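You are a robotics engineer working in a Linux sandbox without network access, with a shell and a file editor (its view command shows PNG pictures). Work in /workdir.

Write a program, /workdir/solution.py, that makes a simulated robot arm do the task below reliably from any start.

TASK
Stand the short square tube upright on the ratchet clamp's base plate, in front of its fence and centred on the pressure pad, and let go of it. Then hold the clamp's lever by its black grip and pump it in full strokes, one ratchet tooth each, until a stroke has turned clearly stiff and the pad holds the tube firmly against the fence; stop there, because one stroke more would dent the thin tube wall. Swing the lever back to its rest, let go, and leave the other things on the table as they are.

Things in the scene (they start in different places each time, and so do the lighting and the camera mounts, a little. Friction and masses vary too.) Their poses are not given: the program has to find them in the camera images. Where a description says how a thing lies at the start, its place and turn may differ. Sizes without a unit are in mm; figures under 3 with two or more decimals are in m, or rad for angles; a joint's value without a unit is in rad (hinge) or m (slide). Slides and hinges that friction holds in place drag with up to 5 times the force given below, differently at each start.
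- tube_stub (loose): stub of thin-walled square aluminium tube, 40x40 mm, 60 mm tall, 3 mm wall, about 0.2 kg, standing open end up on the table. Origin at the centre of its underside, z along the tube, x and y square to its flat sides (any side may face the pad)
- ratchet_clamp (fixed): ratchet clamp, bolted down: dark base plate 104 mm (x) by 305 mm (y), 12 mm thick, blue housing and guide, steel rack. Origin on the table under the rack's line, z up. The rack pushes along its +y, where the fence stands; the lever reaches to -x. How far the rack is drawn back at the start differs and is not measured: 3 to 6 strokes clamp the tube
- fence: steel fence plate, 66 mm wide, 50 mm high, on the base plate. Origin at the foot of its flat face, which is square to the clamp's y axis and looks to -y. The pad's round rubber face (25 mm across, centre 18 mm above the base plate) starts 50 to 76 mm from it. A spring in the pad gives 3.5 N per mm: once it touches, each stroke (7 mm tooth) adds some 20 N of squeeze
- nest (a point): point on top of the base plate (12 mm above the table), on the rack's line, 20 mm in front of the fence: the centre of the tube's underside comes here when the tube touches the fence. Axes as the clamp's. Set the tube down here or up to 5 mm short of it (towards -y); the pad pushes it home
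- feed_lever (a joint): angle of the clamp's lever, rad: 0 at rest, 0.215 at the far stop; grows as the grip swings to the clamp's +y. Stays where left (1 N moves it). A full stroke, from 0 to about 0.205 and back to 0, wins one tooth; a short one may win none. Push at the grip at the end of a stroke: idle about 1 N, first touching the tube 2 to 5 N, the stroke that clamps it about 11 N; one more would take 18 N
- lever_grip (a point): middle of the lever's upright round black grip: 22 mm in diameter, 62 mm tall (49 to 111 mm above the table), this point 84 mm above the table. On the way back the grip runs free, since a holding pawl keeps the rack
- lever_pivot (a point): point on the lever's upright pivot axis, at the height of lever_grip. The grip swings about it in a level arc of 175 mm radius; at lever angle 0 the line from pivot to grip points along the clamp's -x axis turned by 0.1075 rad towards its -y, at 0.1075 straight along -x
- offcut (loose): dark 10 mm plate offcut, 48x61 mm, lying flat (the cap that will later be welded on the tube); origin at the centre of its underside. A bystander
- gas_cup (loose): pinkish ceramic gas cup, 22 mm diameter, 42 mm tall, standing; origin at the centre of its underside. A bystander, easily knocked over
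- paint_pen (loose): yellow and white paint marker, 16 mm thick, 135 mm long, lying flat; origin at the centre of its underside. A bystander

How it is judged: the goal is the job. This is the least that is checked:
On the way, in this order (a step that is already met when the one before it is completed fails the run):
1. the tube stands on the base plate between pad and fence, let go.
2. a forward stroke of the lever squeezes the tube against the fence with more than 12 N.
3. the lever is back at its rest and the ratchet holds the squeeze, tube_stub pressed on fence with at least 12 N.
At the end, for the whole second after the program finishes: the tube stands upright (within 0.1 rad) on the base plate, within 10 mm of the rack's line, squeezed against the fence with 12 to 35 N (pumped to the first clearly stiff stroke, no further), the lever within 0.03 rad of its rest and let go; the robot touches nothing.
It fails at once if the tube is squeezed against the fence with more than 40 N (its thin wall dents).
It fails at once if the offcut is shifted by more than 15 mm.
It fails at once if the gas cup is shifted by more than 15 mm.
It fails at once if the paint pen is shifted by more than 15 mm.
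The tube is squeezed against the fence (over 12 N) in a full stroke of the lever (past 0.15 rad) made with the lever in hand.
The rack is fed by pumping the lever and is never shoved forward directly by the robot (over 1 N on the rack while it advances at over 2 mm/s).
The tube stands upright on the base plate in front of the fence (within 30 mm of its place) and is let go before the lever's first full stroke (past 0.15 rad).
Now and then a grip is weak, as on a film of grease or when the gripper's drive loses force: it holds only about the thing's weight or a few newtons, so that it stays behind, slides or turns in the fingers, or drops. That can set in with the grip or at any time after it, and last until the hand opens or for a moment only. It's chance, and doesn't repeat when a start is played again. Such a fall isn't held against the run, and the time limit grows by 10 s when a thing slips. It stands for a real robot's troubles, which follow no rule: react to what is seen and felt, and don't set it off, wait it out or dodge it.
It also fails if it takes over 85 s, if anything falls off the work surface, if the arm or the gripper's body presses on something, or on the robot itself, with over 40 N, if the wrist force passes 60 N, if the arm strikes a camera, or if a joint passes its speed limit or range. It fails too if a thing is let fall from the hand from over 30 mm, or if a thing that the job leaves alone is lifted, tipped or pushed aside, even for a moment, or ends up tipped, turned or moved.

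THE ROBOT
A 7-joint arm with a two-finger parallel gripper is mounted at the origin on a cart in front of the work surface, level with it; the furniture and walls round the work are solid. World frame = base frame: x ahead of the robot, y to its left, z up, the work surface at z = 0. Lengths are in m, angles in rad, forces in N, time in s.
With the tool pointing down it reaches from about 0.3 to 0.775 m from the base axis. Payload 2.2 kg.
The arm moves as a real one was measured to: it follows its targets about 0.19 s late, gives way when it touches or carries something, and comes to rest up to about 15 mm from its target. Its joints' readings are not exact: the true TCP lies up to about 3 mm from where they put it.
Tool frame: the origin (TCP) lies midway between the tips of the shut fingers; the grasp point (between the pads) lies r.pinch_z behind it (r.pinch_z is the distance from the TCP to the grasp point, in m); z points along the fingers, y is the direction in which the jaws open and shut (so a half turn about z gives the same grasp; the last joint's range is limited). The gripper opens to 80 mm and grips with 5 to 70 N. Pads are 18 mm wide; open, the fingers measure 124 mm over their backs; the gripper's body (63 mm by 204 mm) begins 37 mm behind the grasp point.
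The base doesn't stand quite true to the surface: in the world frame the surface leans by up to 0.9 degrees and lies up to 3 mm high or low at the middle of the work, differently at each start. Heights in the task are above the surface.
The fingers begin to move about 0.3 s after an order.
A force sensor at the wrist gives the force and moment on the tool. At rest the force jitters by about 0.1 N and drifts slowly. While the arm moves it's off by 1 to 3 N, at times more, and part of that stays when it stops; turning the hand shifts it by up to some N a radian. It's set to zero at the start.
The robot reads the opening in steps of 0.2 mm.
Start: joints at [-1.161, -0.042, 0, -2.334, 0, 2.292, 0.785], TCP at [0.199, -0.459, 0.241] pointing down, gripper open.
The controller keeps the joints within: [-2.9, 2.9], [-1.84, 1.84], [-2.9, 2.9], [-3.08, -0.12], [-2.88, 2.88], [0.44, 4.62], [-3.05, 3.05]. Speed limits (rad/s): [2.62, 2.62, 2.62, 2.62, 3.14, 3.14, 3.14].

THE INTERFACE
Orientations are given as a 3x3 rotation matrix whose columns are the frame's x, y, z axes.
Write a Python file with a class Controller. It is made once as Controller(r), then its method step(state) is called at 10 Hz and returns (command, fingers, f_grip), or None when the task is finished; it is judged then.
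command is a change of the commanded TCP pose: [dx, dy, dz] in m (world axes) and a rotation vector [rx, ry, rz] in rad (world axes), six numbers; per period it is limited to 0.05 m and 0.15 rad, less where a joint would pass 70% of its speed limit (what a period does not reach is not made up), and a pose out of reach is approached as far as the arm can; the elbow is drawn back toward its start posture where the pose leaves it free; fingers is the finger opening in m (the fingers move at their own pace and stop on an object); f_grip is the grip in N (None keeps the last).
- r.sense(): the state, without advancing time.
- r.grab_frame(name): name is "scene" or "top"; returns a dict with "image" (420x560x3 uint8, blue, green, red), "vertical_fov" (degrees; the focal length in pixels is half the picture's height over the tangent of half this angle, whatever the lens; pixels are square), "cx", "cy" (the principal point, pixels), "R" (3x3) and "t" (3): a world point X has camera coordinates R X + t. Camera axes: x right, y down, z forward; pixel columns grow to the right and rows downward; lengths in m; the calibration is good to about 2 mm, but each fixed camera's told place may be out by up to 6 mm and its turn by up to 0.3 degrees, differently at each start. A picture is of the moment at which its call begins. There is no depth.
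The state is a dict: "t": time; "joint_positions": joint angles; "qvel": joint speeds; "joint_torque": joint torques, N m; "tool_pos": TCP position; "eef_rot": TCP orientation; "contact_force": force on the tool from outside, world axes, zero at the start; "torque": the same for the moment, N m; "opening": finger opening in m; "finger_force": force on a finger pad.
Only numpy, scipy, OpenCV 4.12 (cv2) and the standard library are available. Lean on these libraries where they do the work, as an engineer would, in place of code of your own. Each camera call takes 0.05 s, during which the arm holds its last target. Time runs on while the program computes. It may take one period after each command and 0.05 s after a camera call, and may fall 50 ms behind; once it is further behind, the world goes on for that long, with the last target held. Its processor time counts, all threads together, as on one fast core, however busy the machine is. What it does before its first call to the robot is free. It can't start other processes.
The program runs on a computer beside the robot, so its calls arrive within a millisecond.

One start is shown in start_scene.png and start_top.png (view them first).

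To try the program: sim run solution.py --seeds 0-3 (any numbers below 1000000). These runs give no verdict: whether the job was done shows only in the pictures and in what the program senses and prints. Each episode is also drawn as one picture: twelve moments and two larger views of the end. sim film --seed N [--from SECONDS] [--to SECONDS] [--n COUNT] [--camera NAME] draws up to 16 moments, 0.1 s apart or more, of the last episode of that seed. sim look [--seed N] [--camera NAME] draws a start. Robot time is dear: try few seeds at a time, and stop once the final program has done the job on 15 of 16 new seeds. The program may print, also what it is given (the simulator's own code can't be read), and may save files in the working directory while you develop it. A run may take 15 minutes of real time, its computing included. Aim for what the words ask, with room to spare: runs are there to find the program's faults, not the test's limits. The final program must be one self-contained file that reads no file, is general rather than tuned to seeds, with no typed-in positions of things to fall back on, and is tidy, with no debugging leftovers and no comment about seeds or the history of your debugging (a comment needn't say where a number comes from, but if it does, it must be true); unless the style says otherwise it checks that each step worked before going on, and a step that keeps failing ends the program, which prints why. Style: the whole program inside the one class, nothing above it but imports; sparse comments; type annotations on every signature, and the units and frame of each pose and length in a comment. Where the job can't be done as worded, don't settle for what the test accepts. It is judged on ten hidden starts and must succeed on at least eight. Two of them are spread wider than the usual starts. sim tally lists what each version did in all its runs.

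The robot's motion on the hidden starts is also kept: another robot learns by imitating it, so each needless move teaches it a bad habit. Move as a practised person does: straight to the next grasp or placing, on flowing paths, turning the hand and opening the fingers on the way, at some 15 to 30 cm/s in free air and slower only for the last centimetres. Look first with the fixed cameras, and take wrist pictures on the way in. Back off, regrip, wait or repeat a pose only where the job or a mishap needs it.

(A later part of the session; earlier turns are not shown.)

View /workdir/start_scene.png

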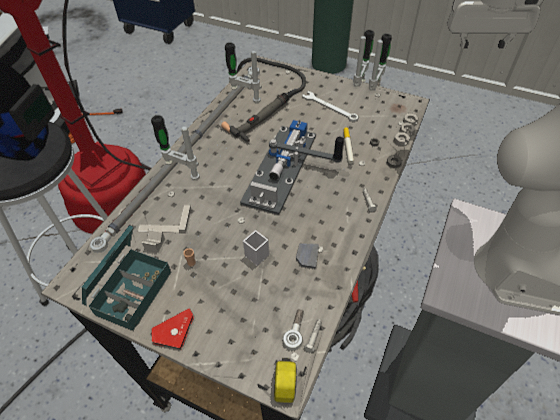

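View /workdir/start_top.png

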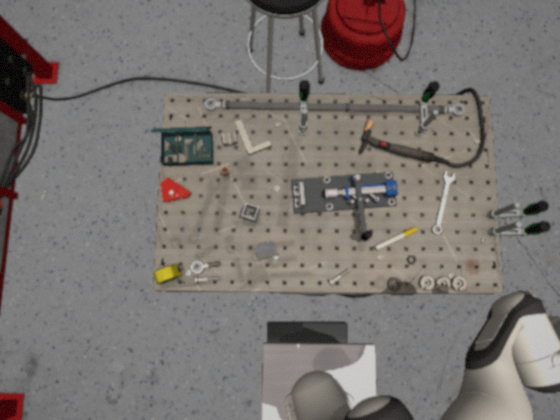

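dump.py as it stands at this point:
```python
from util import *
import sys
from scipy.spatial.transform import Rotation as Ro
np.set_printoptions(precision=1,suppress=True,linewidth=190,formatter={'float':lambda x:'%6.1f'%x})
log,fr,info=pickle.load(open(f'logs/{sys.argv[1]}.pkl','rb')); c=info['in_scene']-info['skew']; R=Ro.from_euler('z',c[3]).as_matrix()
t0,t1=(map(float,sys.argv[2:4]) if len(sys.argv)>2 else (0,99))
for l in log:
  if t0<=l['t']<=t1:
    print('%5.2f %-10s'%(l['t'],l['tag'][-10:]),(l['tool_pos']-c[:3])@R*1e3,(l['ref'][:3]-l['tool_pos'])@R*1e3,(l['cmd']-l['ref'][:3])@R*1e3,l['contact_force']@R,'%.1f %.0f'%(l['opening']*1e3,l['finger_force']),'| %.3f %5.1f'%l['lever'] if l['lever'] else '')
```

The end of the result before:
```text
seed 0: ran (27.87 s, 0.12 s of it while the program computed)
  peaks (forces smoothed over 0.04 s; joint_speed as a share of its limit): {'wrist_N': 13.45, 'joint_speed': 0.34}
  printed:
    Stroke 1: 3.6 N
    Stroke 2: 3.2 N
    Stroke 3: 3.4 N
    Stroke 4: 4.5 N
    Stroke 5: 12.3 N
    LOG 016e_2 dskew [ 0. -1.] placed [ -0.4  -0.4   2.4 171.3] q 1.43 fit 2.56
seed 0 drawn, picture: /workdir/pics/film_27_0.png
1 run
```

```bash
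cd /workdir; python3 dump.py 016e_2 3 18.5
```

```bash
cd /workdir; python3 dump.py 016e_2 21 30
```

View /workdir/pics/film_27_0.png

```text
 3.02 pick       [-200.1  -23.6  193.9] [  -3.6   71.6  -16.6] [   4.2    8.1   -2.1] [  -2.5   -9.6    1.9] 80.0 0 
 3.12 pick       [-202.7    1.5  189.8] [  -3.0   72.3  -21.2] [   5.0    8.8   -2.9] [  -2.4   -8.2   -0.6] 80.0 0 
 3.23 pick       [-205.5   27.3  185.0] [  -1.9   70.6  -27.9] [   6.1    9.4   -4.2] [  -1.9  -10.1    0.7] 80.0 0 
 3.33 pick       [-208.0   53.2  178.7] [  -0.9   63.9  -36.5] [   7.0    9.8   -5.8] [  -0.2   -9.7   -0.2] 80.0 0 
 3.42 pick       [-209.7   78.3  170.2] [   0.0   49.6  -46.8] [   7.5    9.8   -7.6] [  -2.4   -8.8    1.0] 80.0 0 
 3.52 pick       [-210.6  100.8  158.2] [   0.8   28.3  -54.3] [   7.4    9.2   -9.1] [  -0.4   -8.1   -0.5] 80.0 0 
 3.62 pick       [-211.3  119.1  142.0] [   1.5   10.0  -55.3] [   7.4    7.2   -9.8] [  -1.8   -8.5   -1.0] 80.0 0 
 3.73 pick       [-211.3  129.3  121.4] [   1.5   -0.2  -49.5] [   7.2    5.5   -8.6] [  -2.3   -8.2    0.2] 80.0 0 
 3.83 pick       [-210.4  131.3   99.1] [   0.7   -2.2  -39.5] [   6.6    5.7   -5.5] [   0.0   -8.3   -0.2] 80.0 0 
 3.92 pick       [-209.3  129.3   78.7] [  -0.4   -0.2  -29.2] [   5.8    7.3   -2.1] [  -1.8   -8.6   -1.3] 80.0 0 
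 4.03 pick       [-208.6  127.2   63.1] [  -1.1    1.9  -21.1] [   5.1    9.0   -0.1] [  -1.6   -8.3   -0.8] 80.0 0 
 4.12 pick       [-208.6  127.2   52.7] [  -1.2    1.9  -15.9] [   4.9    9.3   -0.4] [  -0.6  -10.1   -0.9] 80.0 0 
 4.22 pick       [-209.2  129.0   46.4] [  -0.6    0.1  -12.4] [   5.2    8.1   -2.2] [  -0.6   -9.4   -0.1] 80.0 0 
 4.33 pick/close [-209.9  131.1   42.1] [   0.1   -2.0   -8.1] [   5.7    6.3   -4.1] [  -1.7   -8.9   -0.6] 80.0 0 
 4.42 pick/close [-210.3  132.0   38.3] [   0.5   -2.9   -4.3] [   6.0    5.3   -4.8] [  -1.8   -8.7   -0.5] 80.0 0 
 4.53 pick/close [-209.9  131.1   34.9] [   0.1   -2.1   -0.9] [   5.8    5.5   -3.9] [  -1.2   -8.3   -0.2] 80.0 0 
 4.62 pick/close [-209.0  129.5   32.5] [  -0.8   -0.4    1.5] [   5.0    6.6   -2.5] [  -1.2   -9.3   -0.3] 80.0 0 
 4.72 pick/close [-208.0  128.3   31.5] [  -1.8    0.8    2.5] [   4.1    7.6   -1.4] [  -1.1   -8.9   -0.3] 73.9 0 
 4.83 pick/close [-207.5  128.3   31.6] [  -2.3    0.8    2.4] [   3.4    7.7   -1.1] [  -1.4   -9.0   -0.5] 64.3 0 
 4.92 pick/close [-207.7  129.5   31.9] [  -2.1   -0.4    2.1] [   3.2    6.8   -1.0] [  -1.2   -8.9   -0.2] 54.4 0 
 5.03 pick/close [-208.6  131.0   32.0] [  -1.2   -1.9    2.0] [   3.6    5.5   -0.7] [  -1.4   -8.9   -0.5] 44.4 0 
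 5.12 set_down   [-209.1  131.7   31.9] [  -0.6   -2.6    8.0] [   4.0    4.6   -0.3] [  -2.4  -10.0    2.3] 39.9 40 
 5.22 set_down   [-209.0  131.7   31.9] [  -0.8   -2.6   18.5] [   3.7    4.2    0.5] [  -2.0   -9.0    1.2] 39.9 40 
 5.33 set_down   [-208.8  131.6   32.0] [  -1.0   -2.5   33.7] [   3.5    3.9    3.3] [  -1.5   -9.0   -2.9] 39.9 40 
 5.42 set_down   [-207.6  131.8   33.8] [  -2.2   -2.7   51.8] [   2.3    3.4    8.6] [  -1.9   -9.4   -3.7] 39.9 40 
 5.53 set_down   [-204.6  133.1   41.0] [  -4.2   -4.6   65.8] [  -0.6    1.9   14.3] [  -1.4   -9.3   -3.2] 39.9 40 
 5.62 set_down   [-201.1  133.2   55.9] [   3.5  -12.0   67.0] [  -4.2    1.1   17.8] [  -1.9   -8.6   -4.1] 39.9 40 
 5.72 set_down   [-198.2  132.8   79.1] [  16.9  -22.1   52.2] [  -6.7    0.0   16.7] [   0.0   -9.4   -2.1] 39.9 40 
 5.83 set_down   [-195.4  131.2  106.6] [  31.5  -31.8   29.0] [  -5.9   -2.4   10.4] [  -0.9   -9.2   -1.5] 39.9 40 
 5.92 set_down   [-190.4  126.2  130.6] [  44.3  -38.4    7.0] [  -1.7   -5.3    2.0] [  -1.4   -7.4    1.0] 39.9 40 
 6.03 set_down   [-180.7  114.7  144.0] [  52.5  -38.4   -5.6] [   3.2   -5.5   -3.5] [  -2.5   -7.0    0.8] 39.9 40 
 6.12 set_down   [-166.8   97.0  145.4] [  56.4  -32.3   -7.3] [   6.9   -1.1   -3.1] [  -2.7   -8.1   -1.5] 39.9 40 
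 6.22 set_down   [-149.3   77.7  141.5] [  56.8  -24.5   -4.4] [   8.3    5.3    0.3] [  -3.1  -11.2   -2.1] 39.9 40 
 6.33 set_down   [-128.9   62.6  137.1] [  54.2  -21.0   -1.6] [   7.5    9.3    3.9] [  -3.0  -10.7   -1.2] 39.9 40 
 6.42 set_down   [-108.1   53.5  134.9] [  50.8  -23.3   -1.7] [   5.8    8.7    5.5] [  -3.0   -9.5   -3.8] 39.9 40 
 6.53 set_down   [ -88.7   48.1  135.0] [  47.1  -28.0   -4.9] [   4.9    4.7    4.9] [  -2.4   -9.8   -2.9] 39.9 40 
 6.62 set_down   [ -71.6   42.0  135.7] [  44.2  -29.4   -9.6] [   5.4    0.5    3.0] [  -2.7   -7.9   -1.9] 39.9 40 
 6.78 set_down   [ -49.6   27.0  134.2] [  33.4  -21.6  -12.9] [   6.8    0.1    0.8] [  -2.3   -9.0   -2.4] 39.9 40 
 6.88 set_down   [ -38.4   16.8  131.0] [  29.8  -17.2  -15.5] [   8.1    2.0    0.5] [  -2.2   -8.4   -1.1] 39.9 40 
 7.03 set_down   [ -22.1    3.8  123.5] [  19.1   -7.9  -14.6] [   7.1    5.6    1.8] [  -1.7   -9.4   -2.5] 39.9 40 
 7.12 set_down   [ -13.7   -1.1  117.7] [  13.2   -4.6  -15.1] [   6.6    6.1    2.8] [  -2.8   -8.4   -1.3] 39.9 40 
 7.28 set_down   [  -4.7   -3.5  109.1] [   4.7   -2.5  -11.3] [   5.4    4.3    3.9] [  -1.9   -8.6   -3.1] 39.9 40 
 7.38 down/lower [  -1.9   -3.1  104.3] [   1.9   -2.9  -11.5] [   5.5    2.3    3.9] [  -1.7   -8.0   -2.4] 39.9 40 
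 7.47 down/lower [  -1.1   -3.1  100.1] [   1.1   -2.9  -12.3] [   6.0    1.3    3.8] [  -2.1   -7.9   -2.6] 39.9 40 
 7.58 down/lower [  -1.6   -4.2   96.3] [   1.6   -1.8  -13.4] [   7.0    1.6    3.2] [  -2.1   -7.6   -2.8] 39.9 40 
 7.67 down/lower [  -2.4   -6.1   92.5] [   2.4    0.1  -14.6] [   8.0    2.9    2.2] [  -3.0   -8.2   -2.4] 39.9 40 
 7.78 down/lower [  -2.0   -7.5   88.4] [   2.0    3.5  -15.6] [   8.0    2.8    1.3] [  -2.5   -7.9   -2.2] 39.9 40 
 7.88 down/lower [  -1.2   -7.8   83.5] [   1.2    5.8  -15.6] [   7.6    2.8    0.9] [  -2.2   -7.7   -1.7] 39.9 40 
 7.97 down/lower [  -0.7   -7.7   77.6] [   0.7    7.7  -14.7] [   7.4    2.8    1.3] [  -2.9   -8.7   -2.4] 39.9 40 
 8.07 down/lower [  -0.7   -7.2   71.4] [   0.7    9.2  -13.5] [   7.5    2.8    2.2] [  -2.3   -7.5   -2.6] 39.9 40 
 8.18 down/lower [  -0.9   -5.9   65.7] [   0.9    9.9  -12.9] [   7.8    2.8    2.7] [  -3.0   -8.0   -2.3] 39.9 40 
 8.28 down/lower [  -0.9   -4.1   60.9] [   0.9    8.1  -10.6] [   7.9    2.8    2.6] [  -2.4   -8.2   -2.4] 39.9 40 
 8.38 down/lower [  -0.6   -2.2   56.8] [   0.6    6.2   -9.0] [   7.8    2.8    2.2] [  -2.5   -8.9   -2.6] 39.9 40 
 8.47 down/lower [  -0.4   -1.8   53.2] [   0.4    5.8   -7.8] [   7.7    2.8    1.9] [  -2.7  -10.4   -1.7] 39.9 40 
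 8.57 down/lower [  -0.3   -1.8   50.1] [   0.3    5.8   -7.3] [   7.6    2.8    1.8] [  -2.3  -10.0   -2.5] 39.9 40 
 8.68 down/lower [  -0.2   -1.8   47.4] [   0.2    5.8   -7.1] [   7.6    2.8    1.9] [  -2.4  -10.0   -2.5] 39.9 40 
 8.78 down/lower [  -0.2   -1.8   44.9] [   0.2    5.8   -7.1] [   7.6    2.8    1.8] [  -1.4   -9.4   -2.3] 39.9 40 
 8.88 down/lower [  -0.1   -1.8   42.5] [   0.1    5.8   -7.2] [   7.6    2.8    1.7] [  -2.7   -9.4   -2.2] 39.9 40 
 8.97 own/let_go [   0.3   -1.7   42.4] [   0.0    0.0    0.0] [   3.8    1.4    1.0] [  -3.3  -11.0    1.3] 39.9 40 
 9.07 own/let_go [   0.4   -1.7   42.4] [  -0.0   -0.0    0.0] [   3.7    1.4    1.0] [  -3.7  -10.7    1.8] 39.9 40 
 9.18 own/let_go [   0.6   -1.9   42.4] [  -0.3    0.2   -0.0] [   3.5    1.6    1.0] [  -3.0   -8.8    0.1] 39.9 40 
 9.28 own/let_go [   0.8   -1.9   42.5] [  -0.5    0.2   -0.1] [   3.3    1.6    0.9] [  -2.7   -8.5   -1.4] 39.9 40 
 9.38 own/let_go [   1.2   -1.7   42.7] [  -0.9    0.1   -0.3] [   2.9    1.5    0.7] [  -2.3   -8.2   -0.1] 45.9 0 
 9.47 o_to_lever [   1.4   -1.7   42.8] [  -1.1    0.0    5.6] [   2.6    1.5    0.6] [  -2.3   -8.3   -0.1] 55.6 0 
 9.57 o_to_lever [   1.4   -1.7   42.8] [  -1.1    0.0   16.6] [   2.4    1.5    1.1] [  -2.4   -8.4   -0.2] 62.7 0 
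 9.68 o_to_lever [   1.5   -1.7   42.9] [  -1.1   -0.0   32.5] [   2.2    1.5    3.7] [  -2.6   -8.8   -0.4] 63.8 0 
 9.78 o_to_lever [   2.5   -1.3   45.4] [  -2.2   -0.4   50.9] [   1.2    1.2    8.2] [  -2.8   -8.5   -1.3] 64.1 0 
 9.88 o_to_lever [   5.8   -0.2   54.1] [  -6.7   -2.7   63.1] [  -2.0    0.2   12.6] [  -2.9   -8.2   -1.4] 64.1 0 
 9.97 o_to_lever [   8.2    0.6   70.6] [ -16.1  -10.6   61.9] [  -4.9   -0.8   14.7] [  -4.1   -8.1   -1.9] 64.1 0 
10.07 o_to_lever [   8.9    0.5   94.7] [ -26.6  -20.3   47.8] [  -7.7   -2.0   12.4] [  -2.6   -6.3   -1.2] 64.1 0 
10.18 o_to_lever [   7.2   -3.0  121.1] [ -35.9  -27.9   28.4] [ -10.9   -2.8    6.3] [  -2.7   -6.3    0.6] 64.1 0 
10.28 o_to_lever [   0.7  -11.2  141.8] [ -40.9  -31.3   12.8] [ -13.1   -2.3    0.4] [  -3.4   -8.5    1.4] 64.1 0 
10.38 o_to_lever [ -11.1  -22.7  152.2] [ -40.8  -31.7    6.3] [ -13.1   -1.3   -1.2] [  -2.8   -7.6    0.4] 64.1 0 
10.47 o_to_lever [ -27.5  -35.6  153.7] [ -36.3  -30.7    7.6] [ -10.0    0.2    1.9] [  -3.1   -6.6    0.8] 64.1 0 
10.57 o_to_lever [ -42.9  -48.0  152.4] [ -32.8  -30.4   11.1] [  -7.4    1.1    6.7] [  -4.3   -7.0    0.4] 64.1 0 
10.68 o_to_lever [ -54.8  -59.5  152.7] [ -32.9  -31.0   12.3] [  -7.4    1.0   10.0] [  -3.8   -6.3    1.0] 64.1 0 
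10.78 o_to_lever [ -64.5  -70.8  156.4] [ -35.2  -31.9    9.3] [  -9.3    0.6   10.1] [  -5.2   -6.7    0.3] 64.1 0 
10.88 o_to_lever [ -74.7  -82.3  162.4] [ -37.1  -32.5    2.8] [ -11.3    0.3    7.5] [  -4.4   -5.6   -0.2] 64.1 0 
10.97 o_to_lever [ -87.0  -94.1  167.7] [ -36.9  -32.9   -5.1] [ -11.8    0.0    4.2] [  -3.7   -4.9    0.6] 64.1 0 
11.07 o_to_lever [-101.2 -105.4  169.7] [ -34.9  -33.9  -15.9] [ -10.6   -0.7    2.2] [  -4.4   -3.6   -0.9] 64.1 0 
11.18 o_to_lever [-115.9 -116.4  167.5] [ -24.3  -27.1  -29.8] [  -8.6   -1.8    1.9] [  -6.1   -2.9    0.0] 64.1 0 
11.38 o_to_lever [-140.4 -137.3  154.0] [   0.1   -6.2  -31.4] [  -3.8   -0.6    2.8] [  -4.6   -3.9   -0.2] 64.1 0 
11.47 o_to_lever [-145.6 -141.9  147.6] [   5.4   -1.6  -37.8] [  -2.1   -0.3    0.3] [  -3.9   -2.6   -1.8] 64.1 0 
11.57 o_to_lever [-148.0 -144.6  139.6] [   7.8    1.1  -40.0] [   0.1    1.0   -2.9] [  -4.0   -2.2    0.5] 64.1 0 
11.68 o_to_lever [-147.9 -146.0  128.7] [   7.7    2.6  -36.8] [   0.8    2.1   -5.2] [  -3.8   -3.3    0.9] 64.1 0 
11.78 o_to_lever [-148.1 -146.0  114.9] [   7.9    2.6  -28.1] [   2.2    2.4   -5.0] [  -3.6   -2.8    0.5] 64.1 0 
11.88 o_to_lever [-148.9 -144.8  100.6] [   8.6    1.3  -16.6] [   4.0    1.7   -2.0] [  -4.3   -3.0   -0.9] 64.1 0 
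11.97 ever/close [-148.3 -143.4   89.3] [   8.1   -0.1   -5.3] [   4.8    0.7    1.4] [  -3.4   -2.5   -1.2] 64.1 0 
12.07 ever/close [-146.4 -142.9   82.8] [   6.2   -0.6    1.2] [   4.4    0.3    3.4] [  -3.6   -1.4   -1.1] 64.1 0 
12.18 ever/close [-143.8 -143.6   81.5] [   3.6    0.1    2.5] [   3.1    0.9    3.3] [  -3.5   -2.1   -1.1] 64.1 0 
12.28 ever/close [-141.3 -144.7   82.8] [   1.1    1.2    1.2] [   1.6    1.8    2.1] [  -4.1   -1.7   -0.2] 64.1 0 
12.38 ever/close [-140.2 -145.3   83.3] [   0.0    1.8    0.7] [   0.8    2.5    1.8] [  -4.0   -1.8   -0.2] 57.8 0 
12.47 ever/close [-140.3 -144.7   83.3] [   0.1    1.2    0.7] [   0.9    2.2    2.0] [  -4.3   -1.7    0.3] 48.4 0 
12.57 ever/close [-140.5 -143.4   83.2] [   0.3   -0.1    0.8] [   1.0    1.3    2.2] [  -3.8   -1.5    0.1] 38.3 0 
12.68 ever/close [-140.7 -142.5   83.1] [   0.5   -1.0    0.9] [   1.2    0.5    2.3] [  -4.2   -1.8   -0.4] 28.4 0 
12.78 /find_rest [-140.7 -143.9   83.1] [   0.1   -3.5   -0.0] [   1.5   -7.1    3.7] [  -7.1   -1.0    2.4] 21.5 30 | 0.075  -0.5
12.88 /find_rest [-140.7 -143.9   83.1] [   0.4   -7.0    0.0] [   1.1   -7.1    4.3] [  -7.0   -0.6    2.9] 21.5 30 | 0.075  -1.1
12.97 /find_rest [-140.6 -145.2   83.1] [   0.4   -7.0    0.0] [   1.0   -9.3    4.9] [  -6.1    0.6    2.7] 21.5 30 | 0.068  -2.3
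13.07 /find_rest [-140.5 -148.8   83.0] [   0.6   -7.0    0.0] [   1.0   -9.2    5.2] [  -5.7    1.4    1.6] 21.5 30 | 0.047  -2.2
13.18 /find_rest [-140.2 -152.6   83.0] [   0.8   -7.0    0.1] [   0.8   -8.9    5.5] [  -6.4    1.6    1.5] 21.5 30 | 0.025  -1.7
13.28 /find_rest [-140.0 -155.6   83.0] [   0.9   -7.0    0.1] [   0.6   -9.4    5.5] [  -6.6    1.2    0.1] 21.5 30 | 0.008  -1.7
13.38 /find_rest [-139.7 -158.7   83.0] [   1.1   -7.0    0.1] [   1.1   -9.7    5.4] [  -5.3   14.3   -0.5] 21.5 30 | -0.010 -14.1
13.47 /find_rest [-139.7 -158.6   83.0] [   1.1   -7.0    0.1] [   1.7  -13.2    5.3] [  -5.0    4.7   -0.3] 21.5 30 | -0.010  -7.9
13.57 pump/swing [-139.7 -158.7   82.9] [  -0.3    2.9   -0.0] [  -0.2    1.6    4.9] [  -3.2    7.3   -2.0] 21.5 30 | 0.000 -11.4
13.68 pump/swing [-139.7 -158.6   82.9] [  -0.7    8.1    0.0] [  -0.4    9.2    4.6] [  -3.4    5.6   -1.6] 21.5 30 | 0.000 -10.1
13.78 pump/swing [-139.7 -158.2   82.9] [  -0.9   13.0    0.0] [  -0.1    9.2    4.7] [  -3.6   -3.9    0.1] 21.5 30 | 0.003   2.4
13.88 pump/swing [-139.9 -155.9   82.9] [  -0.8   15.9   -0.0] [  -0.1   10.8    4.9] [  -5.9   -3.6    1.2] 21.5 30 | 0.016   3.4
13.97 pump/swing [-140.5 -149.5   83.0] [  -0.1   14.7   -0.1] [   0.3    9.3    5.1] [  -3.2   -4.3    0.8] 21.5 30 | 0.053   2.8
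14.07 pump/swing [-140.8 -143.1   83.1] [   0.4   13.6   -0.2] [   1.7    9.3    4.1] [   1.2   -5.1   -4.9] 21.5 30 | 0.089   3.2
14.18 pump/swing [-140.8 -138.7   83.2] [   0.7   13.3   -0.2] [   2.8    9.0    3.0] [   0.4   -4.3   -5.6] 21.5 30 | 0.115   3.3
14.28 pump/swing [-140.7 -134.6   83.2] [   0.9   11.8   -0.2] [   3.9   10.7    2.0] [  -0.4   -4.9   -4.6] 21.5 30 | 0.138   4.4
14.38 pump/swing [-140.5 -130.0   83.2] [   0.8    8.8   -0.3] [   4.7   10.2    1.4] [  -0.9   -4.8   -3.0] 21.5 30 | 0.164   4.0
14.47 pump/swing [-140.2 -125.5   83.2] [   0.5    4.3   -0.3] [   5.1    9.3    1.1] [  -1.9   -4.8   -1.9] 21.5 30 | 0.190   3.5
14.57 pump/swing [-140.0 -122.8   83.2] [   0.3    1.5   -0.3] [   5.4    9.4    0.8] [  -2.8   -4.7   -1.2] 21.5 30 | 0.206   3.6
14.68 pump/swing [-139.9 -121.8   83.2] [  -0.2   -3.0   -0.3] [   4.2   -5.5    0.5] [  -3.1   -4.2   -1.5] 21.5 30 | 0.211   3.3
14.78 pump/swing [-139.9 -121.7   83.2] [  -0.5   -8.3   -0.3] [   4.5   -8.0    0.3] [  -3.1   -4.2   -1.3] 21.5 30 | 0.212   3.6
14.88 pump/swing [-139.8 -122.3   83.2] [  -0.8  -12.8   -0.3] [   4.2   -8.0    0.6] [  -6.7    1.0    1.8] 21.5 30 | 0.208  -1.2
14.97 pump/swing [-140.0 -124.8   83.1] [  -0.7  -15.6   -0.2] [   3.3   -8.9    1.9] [  -9.9    2.5    6.3] 21.5 30 | 0.194  -3.0
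15.07 pump/swing [-140.4 -129.3   83.1] [  -0.3  -16.2   -0.2] [   2.5   -8.2    3.1] [  -9.5    2.3    6.2] 21.5 30 | 0.168  -2.5
15.18 pump/swing [-140.6 -135.1   83.1] [   0.2  -15.6   -0.1] [   2.0   -8.2    4.0] [  -8.5    2.7    4.5] 21.5 30 | 0.135  -2.3
15.28 pump/swing [-140.6 -140.8   83.1] [   0.5  -13.9   -0.1] [   1.6   -8.1    4.6] [  -7.3    2.2    2.7] 21.5 30 | 0.102  -1.9
15.38 pump/swing [-140.5 -146.1   83.0] [   0.7  -11.2   -0.1] [   1.3   -7.9    5.0] [  -6.6    1.5    2.3] 21.5 30 | 0.072  -1.3
15.47 pump/swing [-140.3 -151.0   83.0] [   0.6   -7.8   -0.0] [   0.9   -7.8    5.3] [  -6.9    1.5    1.6] 21.5 30 | 0.044  -1.3
15.57 pump/swing [-139.9 -155.1   83.0] [   0.2   -3.6   -0.0] [   0.5   -7.6    5.7] [  -6.3    0.9    1.6] 21.5 30 | 0.020  -0.4
15.68 pump/swing [-139.7 -157.6   82.9] [   0.0   -1.2   -0.0] [   0.5   -7.5    5.6] [  -4.4    1.8   -0.2] 21.5 30 | 0.006  -1.4
15.78 pump/swing [-139.7 -158.4   82.9] [  -0.4    2.9    0.0] [  -1.0    7.4    5.5] [  -4.4    2.3   -0.8] 21.5 30 | 0.002  -2.3
15.88 pump/swing [-139.7 -158.3   82.9] [  -0.8    8.0    0.0] [  -0.8    8.5    5.4] [  -4.3   -0.5   -0.1] 21.5 30 | 0.002   0.1
15.97 pump/swing [-139.7 -157.4   82.9] [  -0.9   12.3    0.0] [  -0.8    8.6    5.6] [  -5.3   -3.3    0.7] 21.5 30 | 0.007   2.5
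16.07 pump/swing [-140.1 -153.8   83.0] [  -0.6   13.9   -0.0] [  -0.7    9.4    5.8] [  -5.1   -4.1    1.3] 21.5 30 | 0.028   3.0
16.18 pump/swing [-140.5 -149.0   83.0] [  -0.1   14.3   -0.1] [   0.2   10.5    5.5] [  -1.1   -4.9   -1.9] 21.5 30 | 0.056   3.9
16.27 pump/swing [-140.7 -144.4   83.1] [   0.3   15.0   -0.2] [   1.8   10.9    4.0] [   2.1   -4.9   -7.2] 21.5 30 | 0.082   4.3
16.38 pump/swing [-140.8 -139.2   83.1] [   0.7   13.9   -0.2] [   3.1   11.7    2.8] [   0.5   -5.7   -6.4] 21.5 30 | 0.111   4.9
16.48 pump/swing [-140.7 -133.8   83.2] [   0.8   11.1   -0.2] [   3.9    9.0    1.8] [  -0.3   -4.7   -4.6] 21.5 30 | 0.143   3.6
16.57 pump/swing [-140.5 -128.5   83.2] [   0.8    7.3   -0.3] [   4.4    7.4    1.1] [  -1.5   -4.4   -3.5] 21.5 30 | 0.173   2.8
16.68 pump/swing [-140.2 -124.7   83.2] [   0.5    3.4   -0.3] [   4.6    6.8    0.9] [  -2.8   -4.1   -1.4] 21.5 30 | 0.195   2.7
16.77 pump/swing [-140.1 -123.3   83.2] [   0.4    2.0   -0.3] [   5.1    8.1    0.5] [  -2.9   -3.9   -1.5] 21.5 30 | 0.203   3.2
16.88 pump/swing [-140.0 -123.0   83.2] [   0.3    1.8   -0.3] [   5.6    9.7    0.3] [  -2.8   -3.5   -1.5] 21.5 30 | 0.204   3.2
16.98 pump/swing [-140.0 -122.9   83.2] [   0.3    1.7   -0.3] [   6.1   12.4    0.1] [  -3.3   -3.9   -1.0] 21.5 30 | 0.205   3.9
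17.07 pump/swing [-140.0 -122.4   83.2] [   0.3    1.2   -0.3] [   6.3   13.3   -0.0] [  -3.5   -4.0   -0.4] 21.5 30 | 0.208   3.6
17.18 pump/swing [-139.9 -121.4   83.2] [  -0.2   -3.1   -0.3] [   4.8   -1.6   -0.1] [  -4.0   -4.5   -0.1] 21.5 30 | 0.214   3.6
17.27 pump/swing [-139.8 -120.4   83.2] [  -0.7   -9.2   -0.3] [   4.6   -8.7   -0.1] [  -3.7   -4.0   -0.1] 21.5 30 | 0.219   2.6
17.38 pump/swing [-139.7 -120.8   83.2] [  -0.9  -14.1   -0.3] [   4.4   -8.7    0.2] [  -6.4    0.1    1.4] 21.5 30 | 0.217  -1.0
17.48 pump/swing [-139.9 -123.4   83.1] [  -0.8  -16.7   -0.2] [   3.6  -10.1    1.3] [  -9.0    2.5    5.4] 21.5 30 | 0.202  -3.3
17.57 pump/swing [-140.3 -128.9   83.1] [  -0.3  -16.4   -0.2] [   2.8   -9.8    2.3] [ -10.1    3.0    5.0] 21.5 30 | 0.170  -2.9
17.68 pump/swing [-140.6 -135.5   83.1] [   0.2  -15.1   -0.1] [   2.0   -8.8    3.2] [  -9.5    3.2    4.3] 21.5 30 | 0.133  -2.5
17.77 pump/swing [-140.6 -141.5   83.0] [   0.5  -13.2   -0.1] [   1.4   -8.3    3.8] [  -8.2    2.9    3.3] 21.5 30 | 0.098  -2.2
17.88 pump/swing [-140.5 -146.7   83.0] [   0.6  -10.6   -0.1] [   1.0   -7.9    4.2] [  -7.0    2.7    2.1] 21.5 30 | 0.069  -2.4
17.98 pump/swing [-140.2 -151.4   83.0] [   0.5   -7.4   -0.0] [   0.5   -7.6    4.8] [  -7.3    2.0    2.7] 21.5 30 | 0.042  -1.8
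18.07 pump/swing [-139.9 -155.3   82.9] [   0.2   -3.5   -0.0] [   0.1   -7.4    5.2] [  -6.3    2.4    1.9] 21.5 30 | 0.020  -1.9
18.18 pump/swing [-139.7 -157.6   82.9] [   0.0   -1.2   -0.0] [   0.0   -7.3    5.0] [  -4.9    1.5   -0.7] 21.5 30 | 0.007  -1.2
18.27 pump/swing [-139.7 -158.3   82.9] [  -0.4    2.9   -0.0] [  -1.5    7.6    4.8] [  -4.5    0.6   -1.2] 21.5 30 | 0.002  -0.6
18.38 pump/swing [-139.7 -158.3   82.9] [  -0.8    8.0    0.0] [  -1.3    7.8    4.6] [  -4.4   -0.9   -0.9] 21.5 30 | 0.003   0.6
18.48 pump/swing [-139.8 -157.3   82.9] [  -0.9   12.3    0.0] [  -1.2    9.2    4.7] [  -4.7   -4.0    0.1] 21.5 30 | 0.008   3.3
```

```text
21.07 pump/swing [-140.7 -133.5   83.2] [   0.8   10.8   -0.2] [   4.2    7.9    1.4] [   0.3   -5.1   -4.2] 21.5 30 | 0.144   3.8
21.18 pump/swing [-140.5 -128.7   83.2] [   0.8    7.5   -0.2] [   4.7    6.4    0.9] [  -1.5   -4.5   -2.6] 21.5 30 | 0.171   3.1
21.27 pump/swing [-140.2 -125.3   83.2] [   0.5    4.0   -0.3] [   5.2    7.5    0.6] [  -2.4   -4.7   -1.2] 21.5 30 | 0.191   3.7
21.38 pump/swing [-140.1 -124.2   83.2] [   0.4    3.0   -0.3] [   5.8   10.6    0.5] [  -3.2   -5.1   -0.4] 21.5 30 | 0.197   5.2
21.48 pump/swing [-140.1 -123.9   83.2] [   0.4    2.6   -0.3] [   6.3   12.9    0.4] [  -3.5   -5.0   -0.6] 21.5 30 | 0.199   5.3
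21.57 pump/swing [-140.0 -123.2   83.2] [   0.3    1.9   -0.3] [   6.6   14.8    0.3] [  -3.8   -5.4   -0.6] 21.5 30 | 0.203   5.5
21.68 pump/swing [-139.9 -122.1   83.2] [  -0.1   -3.0   -0.3] [   5.1   -0.2    0.2] [  -4.1   -6.7   -0.5] 21.5 30 | 0.209   6.4
21.77 pump/swing [-139.9 -121.4   83.2] [  -0.6   -8.9   -0.3] [   4.6  -10.2    0.2] [  -3.8   -6.1   -0.0] 21.5 30 | 0.214   5.4
21.88 pump/swing [-139.8 -122.0   83.2] [  -0.8  -13.4   -0.3] [   4.2  -10.2    0.8] [  -7.4   -1.4    3.1] 21.5 30 | 0.210   1.2
21.98 pump/swing [-140.1 -125.1   83.1] [  -0.6  -15.4   -0.2] [   3.2  -10.2    2.2] [ -10.2    0.8    7.1] 21.5 30 | 0.192  -1.0
22.07 pump/swing [-140.4 -130.7   83.1] [  -0.2  -14.9   -0.2] [   2.6  -10.0    3.4] [  -8.8    2.0    5.8] 21.5 30 | 0.160  -1.7
22.18 pump/swing [-140.6 -136.1   83.1] [   0.2  -14.6   -0.1] [   2.0   -9.7    4.1] [  -8.2    2.2    3.6] 21.5 30 | 0.129  -2.1
22.27 pump/swing [-140.6 -141.4   83.0] [   0.5  -13.3   -0.1] [   1.5   -9.4    4.7] [  -8.0    2.1    3.1] 21.5 30 | 0.099  -1.9
22.38 pump/swing [-140.5 -146.8   83.0] [   0.6  -10.6   -0.1] [   1.1   -9.9    5.2] [  -7.3    3.1    2.4] 21.5 30 | 0.069  -3.0
22.48 pump/swing [-140.2 -151.7   83.0] [   0.5   -7.1   -0.0] [   0.6   -8.7    5.5] [  -6.6    1.4    1.4] 21.5 30 | 0.040  -1.1
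22.57 pump/swing [-139.9 -156.0   82.9] [   0.1   -2.8   -0.0] [   0.2   -8.3    5.8] [  -6.6    1.9    1.2] 21.5 30 | 0.016  -1.3
22.68 pump/swing [-139.6 -158.4   82.9] [  -0.4    2.9   -0.0] [  -1.2    6.3    5.4] [  -4.8    7.3   -1.7] 21.5 30 | 0.002  -6.5
22.77 pump/swing [-139.6 -158.3   82.9] [  -0.8    8.0   -0.0] [  -0.9    6.4    5.0] [  -3.8    0.1   -2.0] 21.5 30 | 0.002  -0.6
22.88 pump/swing [-139.7 -157.7   82.9] [  -1.0   12.6   -0.0] [  -0.6    6.4    4.8] [  -4.2   -2.9   -1.2] 21.5 30 | 0.006   2.4
22.98 pump/swing [-140.0 -154.9   82.9] [  -0.8   15.1   -0.0] [  -0.8    7.9    4.9] [  -6.3   -3.9    0.8] 21.5 30 | 0.022   3.3
23.07 pump/swing [-140.4 -150.2   83.0] [  -0.2   15.5   -0.0] [  -0.2    9.6    5.1] [  -2.7   -5.1    0.6] 21.5 30 | 0.049   4.4
23.18 pump/swing [-140.7 -145.1   83.1] [   0.3   15.6   -0.2] [   1.2    9.3    3.4] [   1.0   -4.8   -8.1] 21.5 30 | 0.078   4.2
23.27 pump/swing [-140.8 -140.2   83.1] [   0.7   14.9   -0.2] [   2.8   12.7    2.2] [   0.7   -6.5   -6.1] 21.5 30 | 0.106   6.2
23.38 pump/swing [-140.8 -136.1   83.1] [   0.9   13.3   -0.2] [   4.2   16.0    1.4] [  -0.4   -7.4   -4.0] 21.5 30 | 0.130   7.8
23.48 pump/swing [-140.7 -132.1   83.2] [   1.0   10.9   -0.2] [   5.6   21.3    0.9] [  -1.7   -9.6   -2.5] 21.5 30 | 0.152  10.3
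23.57 pump/swing [-140.5 -128.3   83.2] [   0.7    7.0   -0.3] [   6.5   24.5    0.7] [  -2.5  -11.0   -1.2] 21.5 30 | 0.174  11.6
23.68 pump/swing [-140.2 -124.9   83.2] [   0.5    3.6   -0.3] [   6.9   28.0    0.7] [  -5.4  -12.8    0.1] 21.5 30 | 0.194  13.1
23.77 pump/swing [-140.0 -122.9   83.2] [   0.3    1.7   -0.3] [   7.2   30.9    1.0] [  -5.2  -13.6    1.4] 21.5 30 | 0.205  13.9
23.88 pump/swing [-139.9 -121.9   83.3] [  -0.1   -3.0   -0.3] [   5.2   16.0    1.3] [  -5.2  -14.6    1.4] 21.5 30 | 0.211  14.9
23.98 pump/swing [-139.9 -121.1   83.3] [  -0.6   -9.0   -0.3] [   3.8    1.1    1.4] [  -5.1  -14.5    0.6] 21.5 30 | 0.216  14.4
24.07 pump/swing [-139.8 -121.7   83.2] [  -0.8  -13.6   -0.3] [   2.6  -10.8    2.0] [  -8.4   -8.1    3.0] 21.5 30 | 0.212   8.4
24.18 pump/swing [-140.2 -125.7   83.1] [  -0.6  -14.7   -0.2] [   1.8  -10.8    3.4] [  -9.3   -5.1    6.8] 21.5 30 | 0.189   6.0
24.27 pump/swing [-140.6 -133.5   83.1] [  -0.1  -12.1   -0.1] [   1.3   -9.6    4.2] [  -7.7    3.3    4.4] 21.5 30 | 0.145  -1.2
24.38 pump/swing [-140.7 -138.5   83.1] [   0.3  -12.2   -0.1] [   0.9   -8.5    4.8] [  -7.3    3.0    2.8] 21.5 30 | 0.116  -2.2
24.48 pump/swing [-140.6 -142.9   83.0] [   0.5  -11.9   -0.1] [   0.4   -7.6    5.2] [  -7.4    1.9    2.1] 21.5 30 | 0.091  -1.7
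24.57 pump/swing [-140.5 -147.6   83.0] [   0.6   -9.7   -0.1] [   0.1   -6.9    5.6] [  -5.9    2.2    1.6] 21.5 30 | 0.064  -2.2
24.68 pump/swing [-140.2 -152.1   83.0] [   0.5   -6.7   -0.0] [  -0.3   -6.5    5.8] [  -6.5    1.9    1.4] 21.5 30 | 0.038  -1.8
24.77 pump/swing [-139.9 -155.8   82.9] [   0.2   -3.0   -0.0] [  -0.6   -6.1    5.9] [  -6.1    0.9    0.2] 21.5 30 | 0.017  -0.8
24.88 let_go     [-139.7 -158.2   82.9] [   0.0    0.0    0.0] [   0.4    0.6    0.9] [  -4.1    1.6   -1.9] 21.5 30 | 0.003  -1.4
24.98 let_go     [-139.7 -158.4   82.9] [  -0.0    0.2   -0.0] [   0.4    0.8    0.9] [  -3.3    0.7   -2.2] 21.5 30 | 0.002  -1.3
25.07 let_go     [-139.7 -158.3   82.9] [  -0.0    0.1    0.0] [   0.4    0.7    0.9] [  -3.3   -1.5   -2.1] 21.5 30 | 0.003   0.9
25.18 let_go     [-139.7 -158.3   82.9] [  -0.0    0.1    0.0] [   0.4    0.8    0.9] [  -3.3   -1.5   -2.2] 21.5 30 | 0.003   0.8
25.27 let_go     [-139.7 -158.3   82.9] [   0.0    0.2    0.0] [   0.4    0.8    0.9] [  -4.2   -2.4   -0.1] 27.8 0 | 0.002   0.7
25.38 follow     [-139.7 -158.3   82.9] [   0.0    0.2    6.1] [   0.4    0.8    0.9] [  -4.0   -2.3   -0.0] 37.2 0 | 0.002   0.6
25.48 follow     [-139.7 -158.3   82.9] [   0.0    0.2   17.0] [   0.4    0.9    1.4] [  -3.9   -2.1   -0.4] 47.0 0 | 0.002   0.4
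25.57 follow     [-139.6 -158.3   83.1] [  -0.1    0.2   31.2] [   0.4    0.9    4.0] [  -4.1   -2.3   -0.5] 56.9 0 | 0.002   0.6
25.68 follow     [-138.4 -158.2   85.6] [  -1.3    0.0   41.2] [  -0.6    0.8    8.4] [  -4.3   -2.3   -0.8] 59.6 0 | 0.002   0.5
25.77 follow     [-137.4 -158.1   93.4] [  -2.2   -0.0   43.5] [  -1.7    0.7   12.5] [  -4.5   -1.9   -0.7] 60.0 0 | 0.002   0.1
25.88 follow     [-136.7 -158.1  107.4] [  -3.0   -0.1   37.3] [  -2.7    0.7   13.0] [  -4.0   -2.6   -0.8] 60.0 0 | 0.002   0.9
25.98 follow     [-136.2 -158.0  124.8] [  -3.5   -0.2   25.2] [  -3.5    0.6    9.6] [  -4.9   -2.3    0.4] 60.0 0 | 0.002   0.5
26.07 follow     [-136.4 -158.0  141.3] [  -3.3   -0.2   11.7] [  -3.9    0.6    4.2] [  -3.8   -2.9    1.0] 60.0 0 | 0.002   1.1
26.18 old/follow [-136.6 -158.0  152.8] [  -3.0   -0.1    0.1] [  -4.1    0.6   -0.1] [  -3.9   -2.2    0.1] 60.0 0 | 0.002   0.6
26.27 old/follow [-137.3 -158.1  157.3] [  -2.4   -0.1   -4.4] [  -4.0    0.6   -1.1] [  -4.3   -2.6    0.4] 60.0 0 | 0.002   0.8
26.38 old/follow [-139.0 -158.3  156.1] [  -0.6    0.1   -3.1] [  -2.9    0.7    0.7] [  -3.4   -3.1    0.0] 60.0 0 | 0.003   1.5
26.48            [-141.4 -158.5  153.7] [   1.7    0.3   -0.8] [  -2.9    0.7    0.7] [  -4.1   -2.9   -0.3] 60.0 0 | 0.003   1.2
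```

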